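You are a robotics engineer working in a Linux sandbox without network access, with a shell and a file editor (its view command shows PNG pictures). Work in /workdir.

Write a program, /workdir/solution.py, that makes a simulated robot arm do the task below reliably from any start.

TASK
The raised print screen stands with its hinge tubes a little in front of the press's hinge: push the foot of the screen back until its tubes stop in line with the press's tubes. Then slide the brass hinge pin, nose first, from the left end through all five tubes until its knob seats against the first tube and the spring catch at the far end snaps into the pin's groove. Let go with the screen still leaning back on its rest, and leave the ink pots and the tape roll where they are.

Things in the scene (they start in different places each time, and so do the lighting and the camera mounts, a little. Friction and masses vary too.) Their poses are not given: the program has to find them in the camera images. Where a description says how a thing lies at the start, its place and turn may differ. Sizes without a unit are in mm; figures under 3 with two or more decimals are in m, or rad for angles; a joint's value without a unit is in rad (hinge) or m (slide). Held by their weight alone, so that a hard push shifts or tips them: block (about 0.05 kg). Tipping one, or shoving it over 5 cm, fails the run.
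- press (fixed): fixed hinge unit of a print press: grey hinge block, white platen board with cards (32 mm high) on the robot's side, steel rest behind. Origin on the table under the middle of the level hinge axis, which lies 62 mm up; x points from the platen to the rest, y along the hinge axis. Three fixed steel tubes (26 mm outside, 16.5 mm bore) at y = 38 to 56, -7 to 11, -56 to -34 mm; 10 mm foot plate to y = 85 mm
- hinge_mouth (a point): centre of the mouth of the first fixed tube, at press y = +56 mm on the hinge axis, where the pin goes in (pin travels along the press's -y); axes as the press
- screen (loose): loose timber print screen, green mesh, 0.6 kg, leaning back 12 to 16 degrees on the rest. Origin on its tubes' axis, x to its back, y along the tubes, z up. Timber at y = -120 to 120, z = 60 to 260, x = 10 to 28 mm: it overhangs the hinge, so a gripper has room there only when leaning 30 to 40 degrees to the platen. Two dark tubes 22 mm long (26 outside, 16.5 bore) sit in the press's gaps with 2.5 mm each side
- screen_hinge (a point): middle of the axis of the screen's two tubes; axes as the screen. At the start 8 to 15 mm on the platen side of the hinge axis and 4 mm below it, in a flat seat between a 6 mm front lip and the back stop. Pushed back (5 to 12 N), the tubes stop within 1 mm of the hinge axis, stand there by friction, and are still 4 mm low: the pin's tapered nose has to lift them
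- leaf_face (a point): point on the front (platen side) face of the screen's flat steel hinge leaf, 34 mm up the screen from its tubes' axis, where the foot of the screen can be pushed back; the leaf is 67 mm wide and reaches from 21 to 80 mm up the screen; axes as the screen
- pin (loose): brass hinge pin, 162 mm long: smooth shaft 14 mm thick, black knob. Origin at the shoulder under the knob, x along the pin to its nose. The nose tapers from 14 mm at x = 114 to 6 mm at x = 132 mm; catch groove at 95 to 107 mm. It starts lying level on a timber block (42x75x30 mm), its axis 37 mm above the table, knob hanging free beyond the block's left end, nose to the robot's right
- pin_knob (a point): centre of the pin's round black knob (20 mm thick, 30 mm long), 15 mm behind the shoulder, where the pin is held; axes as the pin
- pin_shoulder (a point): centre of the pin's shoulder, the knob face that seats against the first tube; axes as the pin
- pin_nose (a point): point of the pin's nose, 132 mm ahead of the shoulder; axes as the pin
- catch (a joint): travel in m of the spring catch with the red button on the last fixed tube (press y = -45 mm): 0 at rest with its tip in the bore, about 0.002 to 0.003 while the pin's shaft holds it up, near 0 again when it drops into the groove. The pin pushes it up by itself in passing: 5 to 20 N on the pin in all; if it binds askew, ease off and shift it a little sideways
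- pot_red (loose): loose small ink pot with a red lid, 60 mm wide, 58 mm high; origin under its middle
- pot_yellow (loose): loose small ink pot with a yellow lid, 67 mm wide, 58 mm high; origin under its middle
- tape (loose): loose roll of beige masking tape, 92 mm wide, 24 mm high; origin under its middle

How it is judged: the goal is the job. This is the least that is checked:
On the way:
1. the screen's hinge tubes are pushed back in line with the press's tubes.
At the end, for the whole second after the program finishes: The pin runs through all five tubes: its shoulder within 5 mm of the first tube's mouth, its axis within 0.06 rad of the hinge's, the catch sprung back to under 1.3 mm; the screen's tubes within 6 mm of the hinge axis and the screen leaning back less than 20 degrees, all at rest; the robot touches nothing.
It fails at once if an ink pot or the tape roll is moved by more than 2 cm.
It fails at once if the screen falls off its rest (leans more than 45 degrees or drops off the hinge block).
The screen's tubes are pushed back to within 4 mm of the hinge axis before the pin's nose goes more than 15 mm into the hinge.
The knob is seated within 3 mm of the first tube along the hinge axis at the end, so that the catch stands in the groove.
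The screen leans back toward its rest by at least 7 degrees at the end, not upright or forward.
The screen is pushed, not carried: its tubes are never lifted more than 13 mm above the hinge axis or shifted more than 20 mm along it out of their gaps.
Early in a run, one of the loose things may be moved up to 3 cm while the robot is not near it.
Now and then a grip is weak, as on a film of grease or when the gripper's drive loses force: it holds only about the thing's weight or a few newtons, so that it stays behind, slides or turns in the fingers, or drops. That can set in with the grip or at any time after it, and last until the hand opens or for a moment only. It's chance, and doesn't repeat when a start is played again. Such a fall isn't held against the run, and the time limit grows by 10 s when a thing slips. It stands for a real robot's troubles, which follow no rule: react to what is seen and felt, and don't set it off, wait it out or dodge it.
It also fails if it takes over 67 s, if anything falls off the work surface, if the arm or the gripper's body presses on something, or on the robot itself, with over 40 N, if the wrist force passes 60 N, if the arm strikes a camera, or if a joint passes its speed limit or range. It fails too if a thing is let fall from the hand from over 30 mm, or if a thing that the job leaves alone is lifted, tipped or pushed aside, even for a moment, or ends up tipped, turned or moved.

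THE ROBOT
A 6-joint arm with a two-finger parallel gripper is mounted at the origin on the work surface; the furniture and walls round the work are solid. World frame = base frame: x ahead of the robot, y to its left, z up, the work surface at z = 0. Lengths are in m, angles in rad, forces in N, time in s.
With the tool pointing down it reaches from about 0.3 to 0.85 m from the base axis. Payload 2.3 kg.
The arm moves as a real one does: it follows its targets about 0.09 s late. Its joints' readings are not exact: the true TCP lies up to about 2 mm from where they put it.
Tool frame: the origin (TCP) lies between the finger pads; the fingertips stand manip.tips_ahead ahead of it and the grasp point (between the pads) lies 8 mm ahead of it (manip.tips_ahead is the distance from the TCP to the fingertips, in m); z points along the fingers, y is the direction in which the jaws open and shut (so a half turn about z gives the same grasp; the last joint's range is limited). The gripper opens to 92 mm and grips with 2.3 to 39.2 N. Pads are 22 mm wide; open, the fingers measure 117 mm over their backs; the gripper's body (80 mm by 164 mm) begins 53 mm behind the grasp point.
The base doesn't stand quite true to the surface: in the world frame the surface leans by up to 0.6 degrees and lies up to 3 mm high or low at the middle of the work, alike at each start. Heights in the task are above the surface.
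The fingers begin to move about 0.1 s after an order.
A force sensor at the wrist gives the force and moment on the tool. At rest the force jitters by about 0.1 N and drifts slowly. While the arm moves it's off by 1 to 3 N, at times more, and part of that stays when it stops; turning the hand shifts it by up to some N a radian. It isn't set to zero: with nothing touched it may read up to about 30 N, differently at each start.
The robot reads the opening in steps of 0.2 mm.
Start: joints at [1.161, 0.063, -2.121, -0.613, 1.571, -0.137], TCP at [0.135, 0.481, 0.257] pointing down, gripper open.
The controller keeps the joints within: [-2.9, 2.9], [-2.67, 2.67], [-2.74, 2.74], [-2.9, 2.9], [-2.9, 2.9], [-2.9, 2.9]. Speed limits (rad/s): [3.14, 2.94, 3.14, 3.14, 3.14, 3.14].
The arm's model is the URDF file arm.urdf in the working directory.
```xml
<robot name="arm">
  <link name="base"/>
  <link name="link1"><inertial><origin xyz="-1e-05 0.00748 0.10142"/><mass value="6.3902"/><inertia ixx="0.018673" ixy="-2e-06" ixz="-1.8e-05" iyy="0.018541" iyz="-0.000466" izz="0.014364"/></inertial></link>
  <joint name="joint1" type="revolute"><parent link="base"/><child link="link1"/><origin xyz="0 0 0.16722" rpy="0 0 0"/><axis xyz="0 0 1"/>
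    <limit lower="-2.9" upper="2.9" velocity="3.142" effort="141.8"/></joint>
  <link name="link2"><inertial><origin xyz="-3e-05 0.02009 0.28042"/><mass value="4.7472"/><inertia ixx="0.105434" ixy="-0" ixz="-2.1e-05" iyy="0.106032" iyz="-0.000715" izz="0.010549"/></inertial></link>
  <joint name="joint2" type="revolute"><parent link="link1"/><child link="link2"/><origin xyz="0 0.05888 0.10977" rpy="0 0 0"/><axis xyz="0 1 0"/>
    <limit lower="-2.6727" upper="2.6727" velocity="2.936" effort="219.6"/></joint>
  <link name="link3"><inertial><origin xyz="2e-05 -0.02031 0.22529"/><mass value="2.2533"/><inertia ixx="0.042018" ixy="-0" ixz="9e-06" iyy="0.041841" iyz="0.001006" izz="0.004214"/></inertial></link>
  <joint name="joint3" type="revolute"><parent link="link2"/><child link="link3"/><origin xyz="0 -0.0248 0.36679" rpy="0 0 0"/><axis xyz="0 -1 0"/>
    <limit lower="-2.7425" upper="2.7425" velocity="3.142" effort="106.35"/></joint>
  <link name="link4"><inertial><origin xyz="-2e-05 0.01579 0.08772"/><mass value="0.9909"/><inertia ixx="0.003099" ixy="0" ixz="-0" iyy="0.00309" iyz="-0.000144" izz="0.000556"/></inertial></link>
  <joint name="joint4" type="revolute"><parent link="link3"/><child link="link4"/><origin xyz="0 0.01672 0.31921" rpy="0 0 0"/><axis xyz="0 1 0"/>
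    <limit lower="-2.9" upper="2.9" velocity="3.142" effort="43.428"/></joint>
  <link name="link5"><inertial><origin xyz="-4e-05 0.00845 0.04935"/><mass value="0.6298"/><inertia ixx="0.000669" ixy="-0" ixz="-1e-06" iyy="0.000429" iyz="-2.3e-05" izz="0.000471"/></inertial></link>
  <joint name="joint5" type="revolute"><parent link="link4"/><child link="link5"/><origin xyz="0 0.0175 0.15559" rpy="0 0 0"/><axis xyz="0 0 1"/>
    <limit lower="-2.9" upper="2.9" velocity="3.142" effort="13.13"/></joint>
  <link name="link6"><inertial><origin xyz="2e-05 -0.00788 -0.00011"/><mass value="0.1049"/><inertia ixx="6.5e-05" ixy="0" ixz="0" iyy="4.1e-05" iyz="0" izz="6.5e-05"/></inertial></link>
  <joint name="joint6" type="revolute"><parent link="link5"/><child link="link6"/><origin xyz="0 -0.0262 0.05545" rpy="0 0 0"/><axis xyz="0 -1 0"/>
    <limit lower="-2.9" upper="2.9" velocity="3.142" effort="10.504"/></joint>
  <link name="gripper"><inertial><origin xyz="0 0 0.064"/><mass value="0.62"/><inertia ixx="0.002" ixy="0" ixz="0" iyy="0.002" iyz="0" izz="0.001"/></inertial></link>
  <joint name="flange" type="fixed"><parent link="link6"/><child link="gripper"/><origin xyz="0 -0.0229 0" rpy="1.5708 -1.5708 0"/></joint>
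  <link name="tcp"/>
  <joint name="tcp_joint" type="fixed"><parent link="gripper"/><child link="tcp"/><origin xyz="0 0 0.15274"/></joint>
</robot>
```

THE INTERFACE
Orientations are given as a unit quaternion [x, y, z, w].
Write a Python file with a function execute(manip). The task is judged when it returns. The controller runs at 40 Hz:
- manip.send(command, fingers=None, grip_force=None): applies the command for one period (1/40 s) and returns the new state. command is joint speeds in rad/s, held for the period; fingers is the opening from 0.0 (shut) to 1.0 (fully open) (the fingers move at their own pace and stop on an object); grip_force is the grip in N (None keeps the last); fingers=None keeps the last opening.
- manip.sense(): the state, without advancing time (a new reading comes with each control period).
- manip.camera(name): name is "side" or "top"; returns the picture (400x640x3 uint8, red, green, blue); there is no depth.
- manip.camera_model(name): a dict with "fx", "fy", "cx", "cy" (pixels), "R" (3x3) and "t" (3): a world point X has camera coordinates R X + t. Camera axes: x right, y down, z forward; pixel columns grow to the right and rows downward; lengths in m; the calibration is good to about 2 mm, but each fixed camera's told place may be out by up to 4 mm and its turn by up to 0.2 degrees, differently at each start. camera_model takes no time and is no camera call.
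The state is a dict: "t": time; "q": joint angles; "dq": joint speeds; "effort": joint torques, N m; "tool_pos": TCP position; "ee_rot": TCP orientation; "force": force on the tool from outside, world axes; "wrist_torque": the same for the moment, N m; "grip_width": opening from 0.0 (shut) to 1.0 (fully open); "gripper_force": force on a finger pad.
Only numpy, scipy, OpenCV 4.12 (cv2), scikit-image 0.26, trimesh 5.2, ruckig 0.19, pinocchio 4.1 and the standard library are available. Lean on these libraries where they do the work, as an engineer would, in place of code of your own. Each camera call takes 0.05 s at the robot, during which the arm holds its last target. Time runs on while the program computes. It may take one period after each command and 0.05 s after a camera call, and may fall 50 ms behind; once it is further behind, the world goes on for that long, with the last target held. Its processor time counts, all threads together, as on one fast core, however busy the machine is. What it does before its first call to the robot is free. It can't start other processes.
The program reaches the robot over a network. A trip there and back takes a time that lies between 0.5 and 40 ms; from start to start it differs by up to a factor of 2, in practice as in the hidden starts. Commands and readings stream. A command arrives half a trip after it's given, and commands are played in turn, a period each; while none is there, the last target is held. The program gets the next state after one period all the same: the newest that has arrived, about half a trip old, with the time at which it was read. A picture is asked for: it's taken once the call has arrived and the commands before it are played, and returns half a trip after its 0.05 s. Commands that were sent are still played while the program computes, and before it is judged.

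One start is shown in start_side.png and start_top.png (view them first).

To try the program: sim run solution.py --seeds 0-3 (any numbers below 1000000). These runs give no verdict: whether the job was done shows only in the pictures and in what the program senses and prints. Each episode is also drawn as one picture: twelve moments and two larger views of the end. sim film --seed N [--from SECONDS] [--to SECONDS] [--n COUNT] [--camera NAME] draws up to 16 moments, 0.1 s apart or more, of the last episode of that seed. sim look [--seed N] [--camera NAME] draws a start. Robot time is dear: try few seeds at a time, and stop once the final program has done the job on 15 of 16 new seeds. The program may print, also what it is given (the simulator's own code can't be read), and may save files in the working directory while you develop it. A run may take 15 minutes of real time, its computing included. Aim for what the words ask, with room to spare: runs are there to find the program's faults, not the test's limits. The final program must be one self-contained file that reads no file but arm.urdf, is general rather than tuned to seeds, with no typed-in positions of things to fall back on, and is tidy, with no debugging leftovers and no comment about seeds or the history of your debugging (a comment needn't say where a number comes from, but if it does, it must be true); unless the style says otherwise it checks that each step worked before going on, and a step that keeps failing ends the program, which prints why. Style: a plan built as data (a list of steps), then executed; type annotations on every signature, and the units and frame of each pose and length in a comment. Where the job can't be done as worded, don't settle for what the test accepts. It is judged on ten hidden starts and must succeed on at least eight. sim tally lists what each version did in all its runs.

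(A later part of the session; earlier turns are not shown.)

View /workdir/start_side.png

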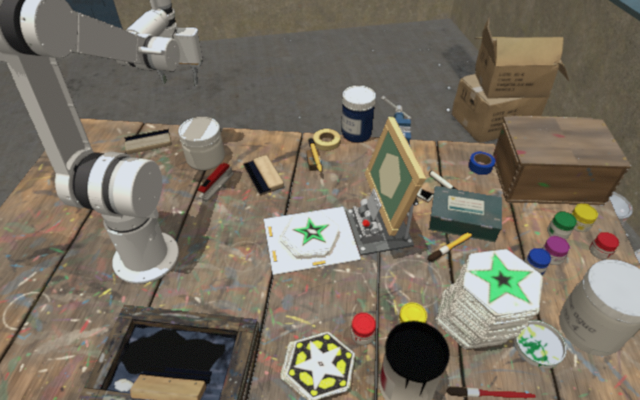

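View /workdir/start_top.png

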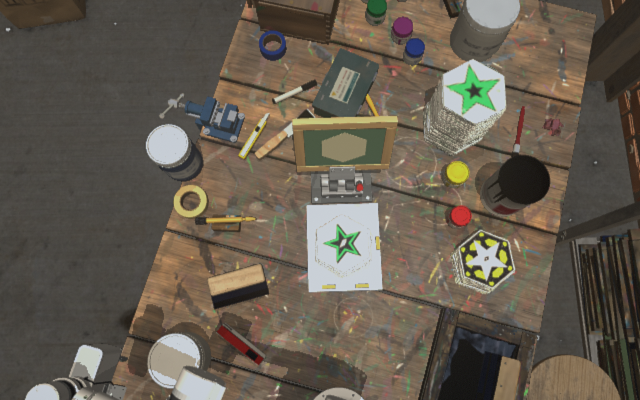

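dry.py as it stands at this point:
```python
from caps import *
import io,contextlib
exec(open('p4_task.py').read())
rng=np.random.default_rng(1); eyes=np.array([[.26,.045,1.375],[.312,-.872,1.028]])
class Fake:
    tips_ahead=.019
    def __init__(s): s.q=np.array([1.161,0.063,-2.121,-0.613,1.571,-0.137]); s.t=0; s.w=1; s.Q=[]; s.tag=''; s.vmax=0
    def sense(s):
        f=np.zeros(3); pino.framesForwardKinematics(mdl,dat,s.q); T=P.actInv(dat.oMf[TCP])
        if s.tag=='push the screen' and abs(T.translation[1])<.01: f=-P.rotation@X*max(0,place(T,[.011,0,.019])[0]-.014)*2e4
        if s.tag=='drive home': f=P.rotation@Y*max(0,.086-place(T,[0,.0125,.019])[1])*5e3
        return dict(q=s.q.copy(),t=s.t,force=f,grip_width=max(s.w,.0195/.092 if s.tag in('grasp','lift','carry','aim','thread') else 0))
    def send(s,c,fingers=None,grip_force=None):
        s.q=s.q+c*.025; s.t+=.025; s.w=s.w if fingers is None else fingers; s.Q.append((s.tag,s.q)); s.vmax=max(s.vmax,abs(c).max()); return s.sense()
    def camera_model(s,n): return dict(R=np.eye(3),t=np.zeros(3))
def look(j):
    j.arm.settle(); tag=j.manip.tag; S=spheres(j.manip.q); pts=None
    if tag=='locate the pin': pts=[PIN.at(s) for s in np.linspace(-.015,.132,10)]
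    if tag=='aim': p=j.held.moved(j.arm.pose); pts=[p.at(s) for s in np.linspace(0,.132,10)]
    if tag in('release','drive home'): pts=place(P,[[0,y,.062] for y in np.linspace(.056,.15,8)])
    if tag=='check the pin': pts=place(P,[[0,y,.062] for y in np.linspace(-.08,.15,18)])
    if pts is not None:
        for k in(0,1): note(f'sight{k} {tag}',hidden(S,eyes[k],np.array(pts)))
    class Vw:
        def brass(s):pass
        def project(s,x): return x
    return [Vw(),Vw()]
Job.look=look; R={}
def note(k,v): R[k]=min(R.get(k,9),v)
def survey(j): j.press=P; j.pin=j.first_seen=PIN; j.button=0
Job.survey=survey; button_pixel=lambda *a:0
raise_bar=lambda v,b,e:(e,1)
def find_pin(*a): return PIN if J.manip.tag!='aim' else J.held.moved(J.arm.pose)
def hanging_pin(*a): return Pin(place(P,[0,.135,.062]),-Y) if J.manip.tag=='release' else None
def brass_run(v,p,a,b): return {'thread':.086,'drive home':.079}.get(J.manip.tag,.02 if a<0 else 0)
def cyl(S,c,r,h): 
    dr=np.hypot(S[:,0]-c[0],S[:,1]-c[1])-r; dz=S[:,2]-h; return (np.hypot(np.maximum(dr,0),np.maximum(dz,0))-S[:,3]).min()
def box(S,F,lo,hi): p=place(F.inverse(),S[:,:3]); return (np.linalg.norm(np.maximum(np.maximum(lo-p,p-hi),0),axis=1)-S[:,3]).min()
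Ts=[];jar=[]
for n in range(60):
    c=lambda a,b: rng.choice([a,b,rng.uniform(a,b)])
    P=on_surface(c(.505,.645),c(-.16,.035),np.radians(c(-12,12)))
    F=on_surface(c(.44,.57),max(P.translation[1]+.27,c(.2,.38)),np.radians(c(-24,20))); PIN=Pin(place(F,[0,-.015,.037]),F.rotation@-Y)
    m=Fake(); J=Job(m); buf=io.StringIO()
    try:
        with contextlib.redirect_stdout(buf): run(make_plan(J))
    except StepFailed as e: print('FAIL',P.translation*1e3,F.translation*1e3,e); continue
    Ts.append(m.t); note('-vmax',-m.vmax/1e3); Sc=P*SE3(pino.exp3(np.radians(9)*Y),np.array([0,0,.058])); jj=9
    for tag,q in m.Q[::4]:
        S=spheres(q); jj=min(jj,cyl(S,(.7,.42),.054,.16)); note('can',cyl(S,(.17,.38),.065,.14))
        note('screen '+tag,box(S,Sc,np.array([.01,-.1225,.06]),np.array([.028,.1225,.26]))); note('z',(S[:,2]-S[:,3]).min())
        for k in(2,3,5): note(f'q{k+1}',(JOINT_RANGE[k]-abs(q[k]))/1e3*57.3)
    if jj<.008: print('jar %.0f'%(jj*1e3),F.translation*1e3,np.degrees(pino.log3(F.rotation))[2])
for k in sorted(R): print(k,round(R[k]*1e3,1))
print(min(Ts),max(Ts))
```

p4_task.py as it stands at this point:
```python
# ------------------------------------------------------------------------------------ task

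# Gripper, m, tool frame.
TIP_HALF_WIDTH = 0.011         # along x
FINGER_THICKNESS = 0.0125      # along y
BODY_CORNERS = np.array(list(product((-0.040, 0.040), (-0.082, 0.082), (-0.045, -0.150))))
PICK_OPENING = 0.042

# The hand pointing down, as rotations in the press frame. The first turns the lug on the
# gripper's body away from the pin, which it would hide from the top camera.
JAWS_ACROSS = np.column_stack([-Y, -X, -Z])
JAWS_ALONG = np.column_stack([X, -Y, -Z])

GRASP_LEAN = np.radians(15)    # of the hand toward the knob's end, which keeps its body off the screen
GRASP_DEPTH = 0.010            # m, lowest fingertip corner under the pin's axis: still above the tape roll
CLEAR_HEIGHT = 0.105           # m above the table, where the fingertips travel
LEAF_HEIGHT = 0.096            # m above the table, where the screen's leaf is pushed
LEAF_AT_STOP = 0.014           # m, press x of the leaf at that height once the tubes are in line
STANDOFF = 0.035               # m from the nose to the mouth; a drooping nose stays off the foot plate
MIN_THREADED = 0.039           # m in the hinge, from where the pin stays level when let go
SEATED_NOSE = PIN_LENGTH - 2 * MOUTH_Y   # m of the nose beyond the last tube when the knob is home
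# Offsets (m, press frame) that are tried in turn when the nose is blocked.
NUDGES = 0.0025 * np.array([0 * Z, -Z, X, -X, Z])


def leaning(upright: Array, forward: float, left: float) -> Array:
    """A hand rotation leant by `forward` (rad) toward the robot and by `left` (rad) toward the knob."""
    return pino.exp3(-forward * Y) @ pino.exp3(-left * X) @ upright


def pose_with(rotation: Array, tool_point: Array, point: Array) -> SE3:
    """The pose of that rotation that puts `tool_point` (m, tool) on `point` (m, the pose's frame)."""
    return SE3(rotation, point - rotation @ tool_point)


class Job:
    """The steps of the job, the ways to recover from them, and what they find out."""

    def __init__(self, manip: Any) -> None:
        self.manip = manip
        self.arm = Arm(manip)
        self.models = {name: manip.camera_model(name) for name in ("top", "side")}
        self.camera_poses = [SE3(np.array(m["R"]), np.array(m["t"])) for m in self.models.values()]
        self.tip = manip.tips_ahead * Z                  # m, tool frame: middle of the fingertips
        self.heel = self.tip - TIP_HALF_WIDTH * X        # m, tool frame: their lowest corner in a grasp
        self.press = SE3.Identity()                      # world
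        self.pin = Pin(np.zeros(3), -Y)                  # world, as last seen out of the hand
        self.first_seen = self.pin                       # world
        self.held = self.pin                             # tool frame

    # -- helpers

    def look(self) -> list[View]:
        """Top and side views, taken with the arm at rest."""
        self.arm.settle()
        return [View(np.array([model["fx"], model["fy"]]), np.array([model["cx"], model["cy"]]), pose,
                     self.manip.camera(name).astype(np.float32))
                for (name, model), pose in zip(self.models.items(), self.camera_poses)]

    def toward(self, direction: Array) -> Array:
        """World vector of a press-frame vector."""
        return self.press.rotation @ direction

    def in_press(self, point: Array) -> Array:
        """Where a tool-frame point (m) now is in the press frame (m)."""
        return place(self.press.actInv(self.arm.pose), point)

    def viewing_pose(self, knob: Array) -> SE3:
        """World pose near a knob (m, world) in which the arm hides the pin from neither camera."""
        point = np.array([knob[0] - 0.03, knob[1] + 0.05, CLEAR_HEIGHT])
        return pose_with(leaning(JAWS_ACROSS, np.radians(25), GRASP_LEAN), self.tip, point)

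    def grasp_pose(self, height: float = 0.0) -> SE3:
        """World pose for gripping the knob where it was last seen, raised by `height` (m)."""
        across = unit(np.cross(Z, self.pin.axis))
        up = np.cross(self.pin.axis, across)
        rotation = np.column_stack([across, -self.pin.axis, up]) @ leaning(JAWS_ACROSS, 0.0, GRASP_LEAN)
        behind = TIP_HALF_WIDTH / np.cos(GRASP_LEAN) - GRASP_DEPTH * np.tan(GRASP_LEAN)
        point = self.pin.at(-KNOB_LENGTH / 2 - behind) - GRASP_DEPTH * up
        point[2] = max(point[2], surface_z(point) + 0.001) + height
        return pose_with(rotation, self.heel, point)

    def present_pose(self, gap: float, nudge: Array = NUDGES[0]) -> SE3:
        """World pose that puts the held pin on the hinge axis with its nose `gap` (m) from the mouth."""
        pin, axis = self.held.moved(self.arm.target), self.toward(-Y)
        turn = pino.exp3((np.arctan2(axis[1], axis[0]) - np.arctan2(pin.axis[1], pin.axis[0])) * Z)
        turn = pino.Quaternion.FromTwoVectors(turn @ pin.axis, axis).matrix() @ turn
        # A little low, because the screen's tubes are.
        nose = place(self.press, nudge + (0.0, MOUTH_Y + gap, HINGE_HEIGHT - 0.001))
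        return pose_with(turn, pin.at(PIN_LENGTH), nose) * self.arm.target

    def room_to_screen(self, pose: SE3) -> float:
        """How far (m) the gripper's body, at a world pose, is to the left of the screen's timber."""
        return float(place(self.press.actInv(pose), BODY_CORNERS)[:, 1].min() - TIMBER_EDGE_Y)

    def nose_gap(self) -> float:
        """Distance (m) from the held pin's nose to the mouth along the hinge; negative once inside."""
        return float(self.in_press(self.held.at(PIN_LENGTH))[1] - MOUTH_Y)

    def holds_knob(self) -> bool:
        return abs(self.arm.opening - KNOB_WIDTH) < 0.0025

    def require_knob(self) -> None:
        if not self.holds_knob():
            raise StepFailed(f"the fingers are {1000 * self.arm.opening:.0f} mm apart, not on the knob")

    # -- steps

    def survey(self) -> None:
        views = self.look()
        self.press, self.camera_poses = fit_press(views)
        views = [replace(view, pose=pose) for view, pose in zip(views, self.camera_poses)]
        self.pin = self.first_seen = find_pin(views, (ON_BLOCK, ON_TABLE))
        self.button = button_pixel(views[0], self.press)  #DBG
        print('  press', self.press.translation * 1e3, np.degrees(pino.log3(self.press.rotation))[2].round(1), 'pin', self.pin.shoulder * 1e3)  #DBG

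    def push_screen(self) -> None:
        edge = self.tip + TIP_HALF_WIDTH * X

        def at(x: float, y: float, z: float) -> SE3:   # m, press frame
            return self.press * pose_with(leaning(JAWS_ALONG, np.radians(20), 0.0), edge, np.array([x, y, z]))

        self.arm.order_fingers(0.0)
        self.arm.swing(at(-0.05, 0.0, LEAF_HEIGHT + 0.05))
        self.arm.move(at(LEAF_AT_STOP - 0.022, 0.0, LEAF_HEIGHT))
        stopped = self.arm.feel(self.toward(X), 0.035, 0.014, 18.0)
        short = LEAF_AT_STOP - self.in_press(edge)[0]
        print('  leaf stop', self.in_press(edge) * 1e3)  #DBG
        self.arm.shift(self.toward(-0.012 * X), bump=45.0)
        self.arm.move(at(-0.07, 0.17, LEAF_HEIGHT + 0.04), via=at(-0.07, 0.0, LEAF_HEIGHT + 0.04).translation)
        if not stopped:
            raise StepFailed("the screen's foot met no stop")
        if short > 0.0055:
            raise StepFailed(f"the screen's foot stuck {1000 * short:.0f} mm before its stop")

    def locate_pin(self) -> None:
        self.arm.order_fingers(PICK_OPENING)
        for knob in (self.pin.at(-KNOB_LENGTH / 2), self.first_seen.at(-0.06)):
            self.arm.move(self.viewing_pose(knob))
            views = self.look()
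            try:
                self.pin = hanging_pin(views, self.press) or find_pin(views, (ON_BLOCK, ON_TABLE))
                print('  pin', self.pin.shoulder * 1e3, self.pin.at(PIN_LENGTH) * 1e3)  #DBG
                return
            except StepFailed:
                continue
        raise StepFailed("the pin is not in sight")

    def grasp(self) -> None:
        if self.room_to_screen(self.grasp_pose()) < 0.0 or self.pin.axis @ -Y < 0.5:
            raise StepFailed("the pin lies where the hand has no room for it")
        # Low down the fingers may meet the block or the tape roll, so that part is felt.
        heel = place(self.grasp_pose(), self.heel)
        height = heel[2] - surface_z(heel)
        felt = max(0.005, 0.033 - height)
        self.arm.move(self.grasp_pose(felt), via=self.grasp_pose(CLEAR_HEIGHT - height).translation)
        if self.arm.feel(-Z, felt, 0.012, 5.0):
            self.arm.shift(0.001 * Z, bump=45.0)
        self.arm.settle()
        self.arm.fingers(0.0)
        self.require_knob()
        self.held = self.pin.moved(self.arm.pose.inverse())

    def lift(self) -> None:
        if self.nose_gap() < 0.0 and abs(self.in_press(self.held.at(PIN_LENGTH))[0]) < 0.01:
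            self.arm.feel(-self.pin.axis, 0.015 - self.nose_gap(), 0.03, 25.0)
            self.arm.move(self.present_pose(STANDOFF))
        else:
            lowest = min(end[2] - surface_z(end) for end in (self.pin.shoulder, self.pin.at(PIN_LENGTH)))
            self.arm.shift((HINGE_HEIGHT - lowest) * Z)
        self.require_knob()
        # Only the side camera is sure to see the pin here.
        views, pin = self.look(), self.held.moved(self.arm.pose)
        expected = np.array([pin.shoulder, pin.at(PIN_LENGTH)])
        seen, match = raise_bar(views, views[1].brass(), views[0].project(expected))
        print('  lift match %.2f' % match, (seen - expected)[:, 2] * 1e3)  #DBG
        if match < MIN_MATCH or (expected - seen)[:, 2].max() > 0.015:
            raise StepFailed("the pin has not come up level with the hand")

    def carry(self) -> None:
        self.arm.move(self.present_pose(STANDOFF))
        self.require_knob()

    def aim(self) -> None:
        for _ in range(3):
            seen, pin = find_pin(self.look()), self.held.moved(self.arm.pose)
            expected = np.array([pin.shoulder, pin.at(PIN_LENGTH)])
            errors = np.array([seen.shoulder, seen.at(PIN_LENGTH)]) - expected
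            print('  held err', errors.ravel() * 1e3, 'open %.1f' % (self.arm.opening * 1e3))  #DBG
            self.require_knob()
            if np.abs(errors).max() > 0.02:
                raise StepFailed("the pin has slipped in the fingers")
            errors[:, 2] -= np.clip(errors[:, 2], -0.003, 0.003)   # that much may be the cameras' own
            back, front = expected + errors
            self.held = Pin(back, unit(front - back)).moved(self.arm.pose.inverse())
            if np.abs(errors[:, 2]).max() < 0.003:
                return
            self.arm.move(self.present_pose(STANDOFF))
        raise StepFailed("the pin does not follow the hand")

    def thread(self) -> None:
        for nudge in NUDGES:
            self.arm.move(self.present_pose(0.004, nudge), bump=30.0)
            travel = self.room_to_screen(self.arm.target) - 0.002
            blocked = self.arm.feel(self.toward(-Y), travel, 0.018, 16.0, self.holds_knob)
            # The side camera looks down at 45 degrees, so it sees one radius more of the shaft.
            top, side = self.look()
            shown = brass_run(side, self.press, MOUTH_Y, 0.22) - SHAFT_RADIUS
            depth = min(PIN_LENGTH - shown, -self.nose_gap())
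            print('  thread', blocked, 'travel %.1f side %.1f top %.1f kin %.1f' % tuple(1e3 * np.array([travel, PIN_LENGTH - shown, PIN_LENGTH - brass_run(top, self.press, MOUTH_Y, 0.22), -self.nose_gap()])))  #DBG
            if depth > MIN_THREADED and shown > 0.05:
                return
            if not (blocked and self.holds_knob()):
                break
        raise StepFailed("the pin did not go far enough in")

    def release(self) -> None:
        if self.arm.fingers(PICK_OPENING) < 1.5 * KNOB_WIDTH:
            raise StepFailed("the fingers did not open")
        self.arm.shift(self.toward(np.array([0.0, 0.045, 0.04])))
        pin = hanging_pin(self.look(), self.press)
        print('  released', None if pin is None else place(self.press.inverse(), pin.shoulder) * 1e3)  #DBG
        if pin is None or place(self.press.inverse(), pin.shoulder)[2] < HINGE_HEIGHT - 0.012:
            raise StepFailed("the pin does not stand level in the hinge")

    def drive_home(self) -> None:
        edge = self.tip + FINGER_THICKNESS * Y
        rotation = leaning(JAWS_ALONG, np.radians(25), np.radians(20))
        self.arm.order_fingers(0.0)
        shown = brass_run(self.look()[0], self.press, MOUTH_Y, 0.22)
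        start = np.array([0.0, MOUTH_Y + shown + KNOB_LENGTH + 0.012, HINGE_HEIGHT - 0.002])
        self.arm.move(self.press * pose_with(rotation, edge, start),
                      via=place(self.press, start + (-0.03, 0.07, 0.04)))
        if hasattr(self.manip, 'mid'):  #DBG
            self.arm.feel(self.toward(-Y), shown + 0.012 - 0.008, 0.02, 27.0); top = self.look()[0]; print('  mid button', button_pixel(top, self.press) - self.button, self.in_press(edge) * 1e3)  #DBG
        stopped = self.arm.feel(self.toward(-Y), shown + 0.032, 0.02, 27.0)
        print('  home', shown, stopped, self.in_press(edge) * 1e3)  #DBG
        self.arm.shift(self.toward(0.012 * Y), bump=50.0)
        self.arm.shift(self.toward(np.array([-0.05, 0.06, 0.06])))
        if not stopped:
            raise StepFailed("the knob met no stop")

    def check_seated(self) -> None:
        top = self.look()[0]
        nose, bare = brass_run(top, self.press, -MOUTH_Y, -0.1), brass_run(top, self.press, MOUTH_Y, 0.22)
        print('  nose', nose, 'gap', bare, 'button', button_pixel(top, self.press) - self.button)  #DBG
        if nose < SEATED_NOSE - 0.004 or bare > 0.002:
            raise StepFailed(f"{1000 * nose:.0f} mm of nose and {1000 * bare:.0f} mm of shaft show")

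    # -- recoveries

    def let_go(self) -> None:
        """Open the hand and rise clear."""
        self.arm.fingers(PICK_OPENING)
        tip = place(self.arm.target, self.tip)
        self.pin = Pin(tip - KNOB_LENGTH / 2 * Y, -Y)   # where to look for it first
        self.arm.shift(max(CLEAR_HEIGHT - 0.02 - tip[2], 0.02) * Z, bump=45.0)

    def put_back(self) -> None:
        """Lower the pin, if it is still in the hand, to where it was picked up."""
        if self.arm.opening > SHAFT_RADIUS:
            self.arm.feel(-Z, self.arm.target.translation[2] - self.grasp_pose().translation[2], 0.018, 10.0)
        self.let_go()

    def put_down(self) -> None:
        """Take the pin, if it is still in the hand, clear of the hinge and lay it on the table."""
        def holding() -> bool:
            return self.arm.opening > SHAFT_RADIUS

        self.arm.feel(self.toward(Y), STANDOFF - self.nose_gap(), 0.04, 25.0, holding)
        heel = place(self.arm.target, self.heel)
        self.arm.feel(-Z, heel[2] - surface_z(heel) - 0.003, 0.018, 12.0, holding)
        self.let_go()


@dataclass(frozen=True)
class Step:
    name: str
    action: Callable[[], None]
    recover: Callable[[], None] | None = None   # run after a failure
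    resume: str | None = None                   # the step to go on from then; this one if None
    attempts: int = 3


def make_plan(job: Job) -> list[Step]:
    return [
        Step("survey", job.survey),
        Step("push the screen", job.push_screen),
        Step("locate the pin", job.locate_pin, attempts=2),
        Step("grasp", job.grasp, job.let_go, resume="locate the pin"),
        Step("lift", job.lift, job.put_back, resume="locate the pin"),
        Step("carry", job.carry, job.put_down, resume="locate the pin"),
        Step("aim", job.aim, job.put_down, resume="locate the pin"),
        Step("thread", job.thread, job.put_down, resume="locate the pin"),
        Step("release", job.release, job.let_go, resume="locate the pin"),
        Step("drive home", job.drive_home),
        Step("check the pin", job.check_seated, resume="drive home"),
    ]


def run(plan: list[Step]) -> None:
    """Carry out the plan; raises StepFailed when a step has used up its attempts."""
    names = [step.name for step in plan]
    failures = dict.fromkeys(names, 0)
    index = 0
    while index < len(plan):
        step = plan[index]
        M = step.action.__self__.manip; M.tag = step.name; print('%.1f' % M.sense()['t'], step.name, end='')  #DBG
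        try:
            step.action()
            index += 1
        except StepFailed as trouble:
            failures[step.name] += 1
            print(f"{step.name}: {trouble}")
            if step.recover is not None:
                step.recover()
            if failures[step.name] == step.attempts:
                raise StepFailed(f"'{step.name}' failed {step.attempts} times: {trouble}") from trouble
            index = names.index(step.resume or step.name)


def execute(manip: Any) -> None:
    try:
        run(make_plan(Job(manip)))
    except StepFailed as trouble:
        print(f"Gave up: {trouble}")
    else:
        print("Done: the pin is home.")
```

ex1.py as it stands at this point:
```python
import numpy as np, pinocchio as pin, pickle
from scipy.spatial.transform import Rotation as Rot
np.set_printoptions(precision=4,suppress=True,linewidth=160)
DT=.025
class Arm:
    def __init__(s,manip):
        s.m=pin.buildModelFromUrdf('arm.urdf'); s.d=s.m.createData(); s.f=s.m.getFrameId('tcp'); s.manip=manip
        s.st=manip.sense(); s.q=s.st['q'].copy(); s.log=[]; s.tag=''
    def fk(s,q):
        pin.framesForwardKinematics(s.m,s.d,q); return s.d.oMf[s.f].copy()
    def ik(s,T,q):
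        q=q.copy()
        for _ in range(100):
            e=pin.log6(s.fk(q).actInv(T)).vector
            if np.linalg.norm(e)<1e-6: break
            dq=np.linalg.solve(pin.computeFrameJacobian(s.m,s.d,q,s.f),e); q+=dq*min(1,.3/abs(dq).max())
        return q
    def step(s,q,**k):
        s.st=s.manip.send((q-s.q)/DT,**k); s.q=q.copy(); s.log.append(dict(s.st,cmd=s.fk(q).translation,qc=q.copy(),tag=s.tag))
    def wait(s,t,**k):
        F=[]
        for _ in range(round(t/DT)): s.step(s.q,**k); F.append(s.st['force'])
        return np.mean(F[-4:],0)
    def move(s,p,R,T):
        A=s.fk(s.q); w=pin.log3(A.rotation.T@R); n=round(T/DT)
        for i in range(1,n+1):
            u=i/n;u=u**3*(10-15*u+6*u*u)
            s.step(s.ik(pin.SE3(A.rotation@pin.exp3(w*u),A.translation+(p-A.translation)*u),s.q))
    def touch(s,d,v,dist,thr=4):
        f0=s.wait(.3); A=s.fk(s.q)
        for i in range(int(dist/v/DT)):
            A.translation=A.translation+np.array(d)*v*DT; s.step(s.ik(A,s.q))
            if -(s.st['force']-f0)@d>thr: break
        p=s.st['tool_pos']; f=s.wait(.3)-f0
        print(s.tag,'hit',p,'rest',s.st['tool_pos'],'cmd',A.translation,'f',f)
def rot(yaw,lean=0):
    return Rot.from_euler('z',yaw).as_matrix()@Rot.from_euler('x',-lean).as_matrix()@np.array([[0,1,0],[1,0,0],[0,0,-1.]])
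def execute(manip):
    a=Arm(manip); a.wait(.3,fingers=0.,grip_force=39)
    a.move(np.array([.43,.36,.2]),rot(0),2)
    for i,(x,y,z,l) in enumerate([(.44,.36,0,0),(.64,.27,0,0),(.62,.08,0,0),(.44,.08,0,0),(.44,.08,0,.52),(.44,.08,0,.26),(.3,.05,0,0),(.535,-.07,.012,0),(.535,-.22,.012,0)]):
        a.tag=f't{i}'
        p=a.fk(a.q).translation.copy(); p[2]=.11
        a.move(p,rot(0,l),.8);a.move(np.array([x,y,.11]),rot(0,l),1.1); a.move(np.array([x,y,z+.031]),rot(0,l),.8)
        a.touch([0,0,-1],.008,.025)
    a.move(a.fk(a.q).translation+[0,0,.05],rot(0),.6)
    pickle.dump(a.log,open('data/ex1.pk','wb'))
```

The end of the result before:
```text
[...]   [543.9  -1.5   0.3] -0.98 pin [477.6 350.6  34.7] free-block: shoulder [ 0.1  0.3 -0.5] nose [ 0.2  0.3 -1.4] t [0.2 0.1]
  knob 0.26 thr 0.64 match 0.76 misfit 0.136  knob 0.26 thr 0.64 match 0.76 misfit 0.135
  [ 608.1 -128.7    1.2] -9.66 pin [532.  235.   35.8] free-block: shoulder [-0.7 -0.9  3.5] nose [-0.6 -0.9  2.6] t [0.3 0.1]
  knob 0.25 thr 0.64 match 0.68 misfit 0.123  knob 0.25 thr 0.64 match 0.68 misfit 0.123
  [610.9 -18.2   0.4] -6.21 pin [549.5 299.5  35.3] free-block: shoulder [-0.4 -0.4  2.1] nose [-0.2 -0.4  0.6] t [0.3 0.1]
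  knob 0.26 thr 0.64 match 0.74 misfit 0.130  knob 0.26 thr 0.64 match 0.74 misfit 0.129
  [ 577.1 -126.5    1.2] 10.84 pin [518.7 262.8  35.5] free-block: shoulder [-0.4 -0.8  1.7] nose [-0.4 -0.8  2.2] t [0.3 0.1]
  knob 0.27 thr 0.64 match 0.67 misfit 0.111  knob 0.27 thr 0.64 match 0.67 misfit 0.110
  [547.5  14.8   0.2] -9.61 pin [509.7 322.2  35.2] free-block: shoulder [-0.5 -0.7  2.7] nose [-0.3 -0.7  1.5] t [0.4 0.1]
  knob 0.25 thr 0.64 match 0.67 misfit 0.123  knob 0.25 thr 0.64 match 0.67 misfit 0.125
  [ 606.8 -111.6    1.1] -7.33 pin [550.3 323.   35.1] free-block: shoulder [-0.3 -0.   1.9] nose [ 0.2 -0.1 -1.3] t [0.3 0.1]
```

```bash
cd /workdir; python3 - <<'E'
s=open('p4_task.py').read()
s=s.replace("leaning(JAWS_ALONG, np.radians(20), 0.0)","leaning(JAWS_ALONG, np.radians(16), 0.0)")
s=s.replace("at(-0.05, 0.0, LEAF_HEIGHT + 0.05)","at(-0.04, 0.0, LEAF_HEIGHT + 0.03)")
s=s.replace("at(-0.07, 0.17, LEAF_HEIGHT + 0.04), via=at(-0.07, 0.0, LEAF_HEIGHT + 0.04)","at(-0.04, 0.2, LEAF_HEIGHT + 0.02), via=at(-0.04, 0.0, LEAF_HEIGHT + 0.02)")
open('p4_task.py','w').write(s)
s=open('dry.py').read()
s=s.replace("jj=min(jj,cyl(S,(.7,.42),.054,.16))","k=cyl(S,(.7,.42),.054,.16); JT[tag]=min(JT.get(tag,9),k); jj=min(jj,k)").replace("; jj=9","; jj=9; JT={}").replace("print('jar %.0f'%(jj*1e3),","print('jar',{k:round(v*1e3) for k,v in JT.items() if v<.008},P.translation*1e3,np.degrees(pino.log3(P.rotation))[2].round(),").replace("[2])\nfor k in sorted","[2].round())\nfor k in sorted").replace('range(60)','range(100)')
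open('dry.py','w').write(s)
E
OMP_NUM_THREADS=1 python3 dry.py
```

```text
jar {'grasp': -6, 'lift': -6, 'carry': -1} [ 645.  -105.     1.1] -7.0 [570.  373.5  -2.3] -24.0
jar {'grasp': 2, 'lift': 2, 'carry': 2} [630.3  35.    0.1] 12.0 [559.5 380.   -2.4] 5.0
jar {'drive home': 0} [645.   35.    0.1] -12.0 [570.  305.   -1.9] 20.0
jar {'grasp': -9, 'lift': -9, 'carry': -5} [611.3  35.    0.1] 12.0 [570.  380.   -2.4] -24.0
jar {'grasp': 0, 'lift': 0, 'carry': 0} [ 505.  -102.5    1. ] 6.0 [570.  380.   -2.4] 20.0
jar {'grasp': 0, 'lift': 0, 'carry': -4} [ 623.6 -160.     1.4] -7.0 [570.  380.   -2.4] 20.0
jar {'grasp': -13, 'lift': -13, 'carry': -10} [555.4  35.    0. ] -3.0 [570.  380.   -2.4] -11.0
FAIL [ 509.7 -160.     1.4] [440.  227.8  -1.4] 'push the screen' failed 3 times: the arm cannot reach [0.4 0.  0.1]
FAIL [ 505.  -160.     1.4] [440.  200.   -1.2] 'push the screen' failed 3 times: the arm cannot reach [ 0.4 -0.   0.1]
jar {'grasp': 5, 'lift': 5, 'carry': 5} [520.8  35.    0. ] 12.0 [570.  345.3  -2.1] 16.0
jar {'grasp': 0, 'lift': 0, 'carry': -1} [ 645.  -160.     1.4] 12.0 [570.  380.   -2.4] 20.0
jar {'grasp': -9, 'lift': -9, 'carry': -5} [505.  35.   0.] 12.0 [570.  380.   -2.4] -24.0
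jar {'drive home': 0} [645.   35.    0.1] -12.0 [440.  305.   -1.9] -24.0
jar {'grasp': -13, 'lift': -13, 'carry': -10} [ 532.5 -160.     1.4] -12.0 [570.  380.   -2.4] -12.0
jar {'grasp': 2, 'lift': 2, 'carry': 2} [645.  -90.3   1. ] 12.0 [567.3 380.   -2.4] 20.0
jar {'grasp': 0, 'lift': 0, 'carry': -3} [ 590.9 -160.     1.4] -12.0 [570.  377.7  -2.4] 20.0
jar {'carry': 7, 'drive home': 0} [645.   35.    0.1] -12.0 [565.  316.3  -1.9] -24.0
jar {'grasp': -13, 'lift': -13, 'carry': -10} [582.8  35.    0. ] -12.0 [570.  380.   -2.4] -14.0
FAIL [ 505.  -129.3    1.2] [440.  380.   -2.4] 'push the screen' failed 3 times: the arm cannot reach [0.4 0.  0.1]
jar {'grasp': -3, 'lift': -3, 'carry': -4} [645.   -3.    0.3] 12.0 [570.  380.   -2.4] 16.0
jar {'grasp': -9, 'lift': -9, 'carry': -4} [505.  35.   0.] 9.0 [570.  380.   -2.4] -24.0
jar {'drive home': 0} [645.   35.    0.1] -12.0 [570.  305.   -1.9] -10.0
jar {'grasp': -5, 'lift': -5, 'carry': 0} [ 505.  -134.5    1.2] -4.0 [565.6 378.6  -2.4] -24.0
jar {'grasp': -4, 'lift': -4, 'carry': -2} [505.  35.   0.] 12.0 [570.  355.9  -2.2] 4.0
jar {'drive home': 6} [620.   35.    0.1] -12.0 [570.  305.   -1.9] -24.0
jar {'grasp': 0, 'lift': 0, 'carry': 0} [505.   22.3   0.1] 12.0 [570.  380.   -2.4] 20.0
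jar {'grasp': 0, 'lift': 0, 'carry': -3} [535.6  35.    0. ] -12.0 [570.  380.   -2.4] 20.0
jar {'grasp': 3, 'lift': 3, 'carry': 2} [ 623.9 -120.8    1.2] 3.0 [561.3 380.   -2.4] 10.0
FAIL [ 505.  -160.     1.4] [440.  219.9  -1.3] 'push the screen' failed 3 times: the arm cannot reach [ 0.4 -0.   0.1]
jar {'drive home': 0} [645.   35.    0.1] -10.0 [570.  305.   -1.9] 20.0
FAIL [ 505.  -160.     1.4] [492.1 380.   -2.4] 'push the screen' failed 3 times: the arm cannot reach [ 0.4 -0.   0.1]
jar {'grasp': -13, 'lift': -13, 'carry': -18, 'drive home': 5} [645.   29.4   0.1] -12.0 [570.  380.   -2.4] -9.0
jar {'drive home': 8} [645.   35.    0.1] -5.0 [570.  305.   -1.9] -24.0
jar {'carry': 0, 'drive home': 1} [645.   35.    0.1] -9.0 [546.8 349.   -2.2] 18.0
-vmax -2.3
can 56.8
q3 0.2
q4 14.8
q6 12.7
screen aim 110.3
screen carry 43.7
screen check the pin 97.7
screen drive home 25.9
screen grasp 40.1
screen lift 40.2
screen locate the pin 80.1
screen push the screen -5.5
screen release 20.8
screen thread 20.8
sight0 aim 7.2
sight0 check the pin 17.0
sight0 drive home 13.5
sight0 locate the pin 64.2
sight0 release 13.5
sight1 aim 50.4
sight1 check the pin 64.7
sight1 drive home 95.5
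sight1 locate the pin 138.1
sight1 release 95.5
z 81.5
26.999999999999535 28.724999999999437
```

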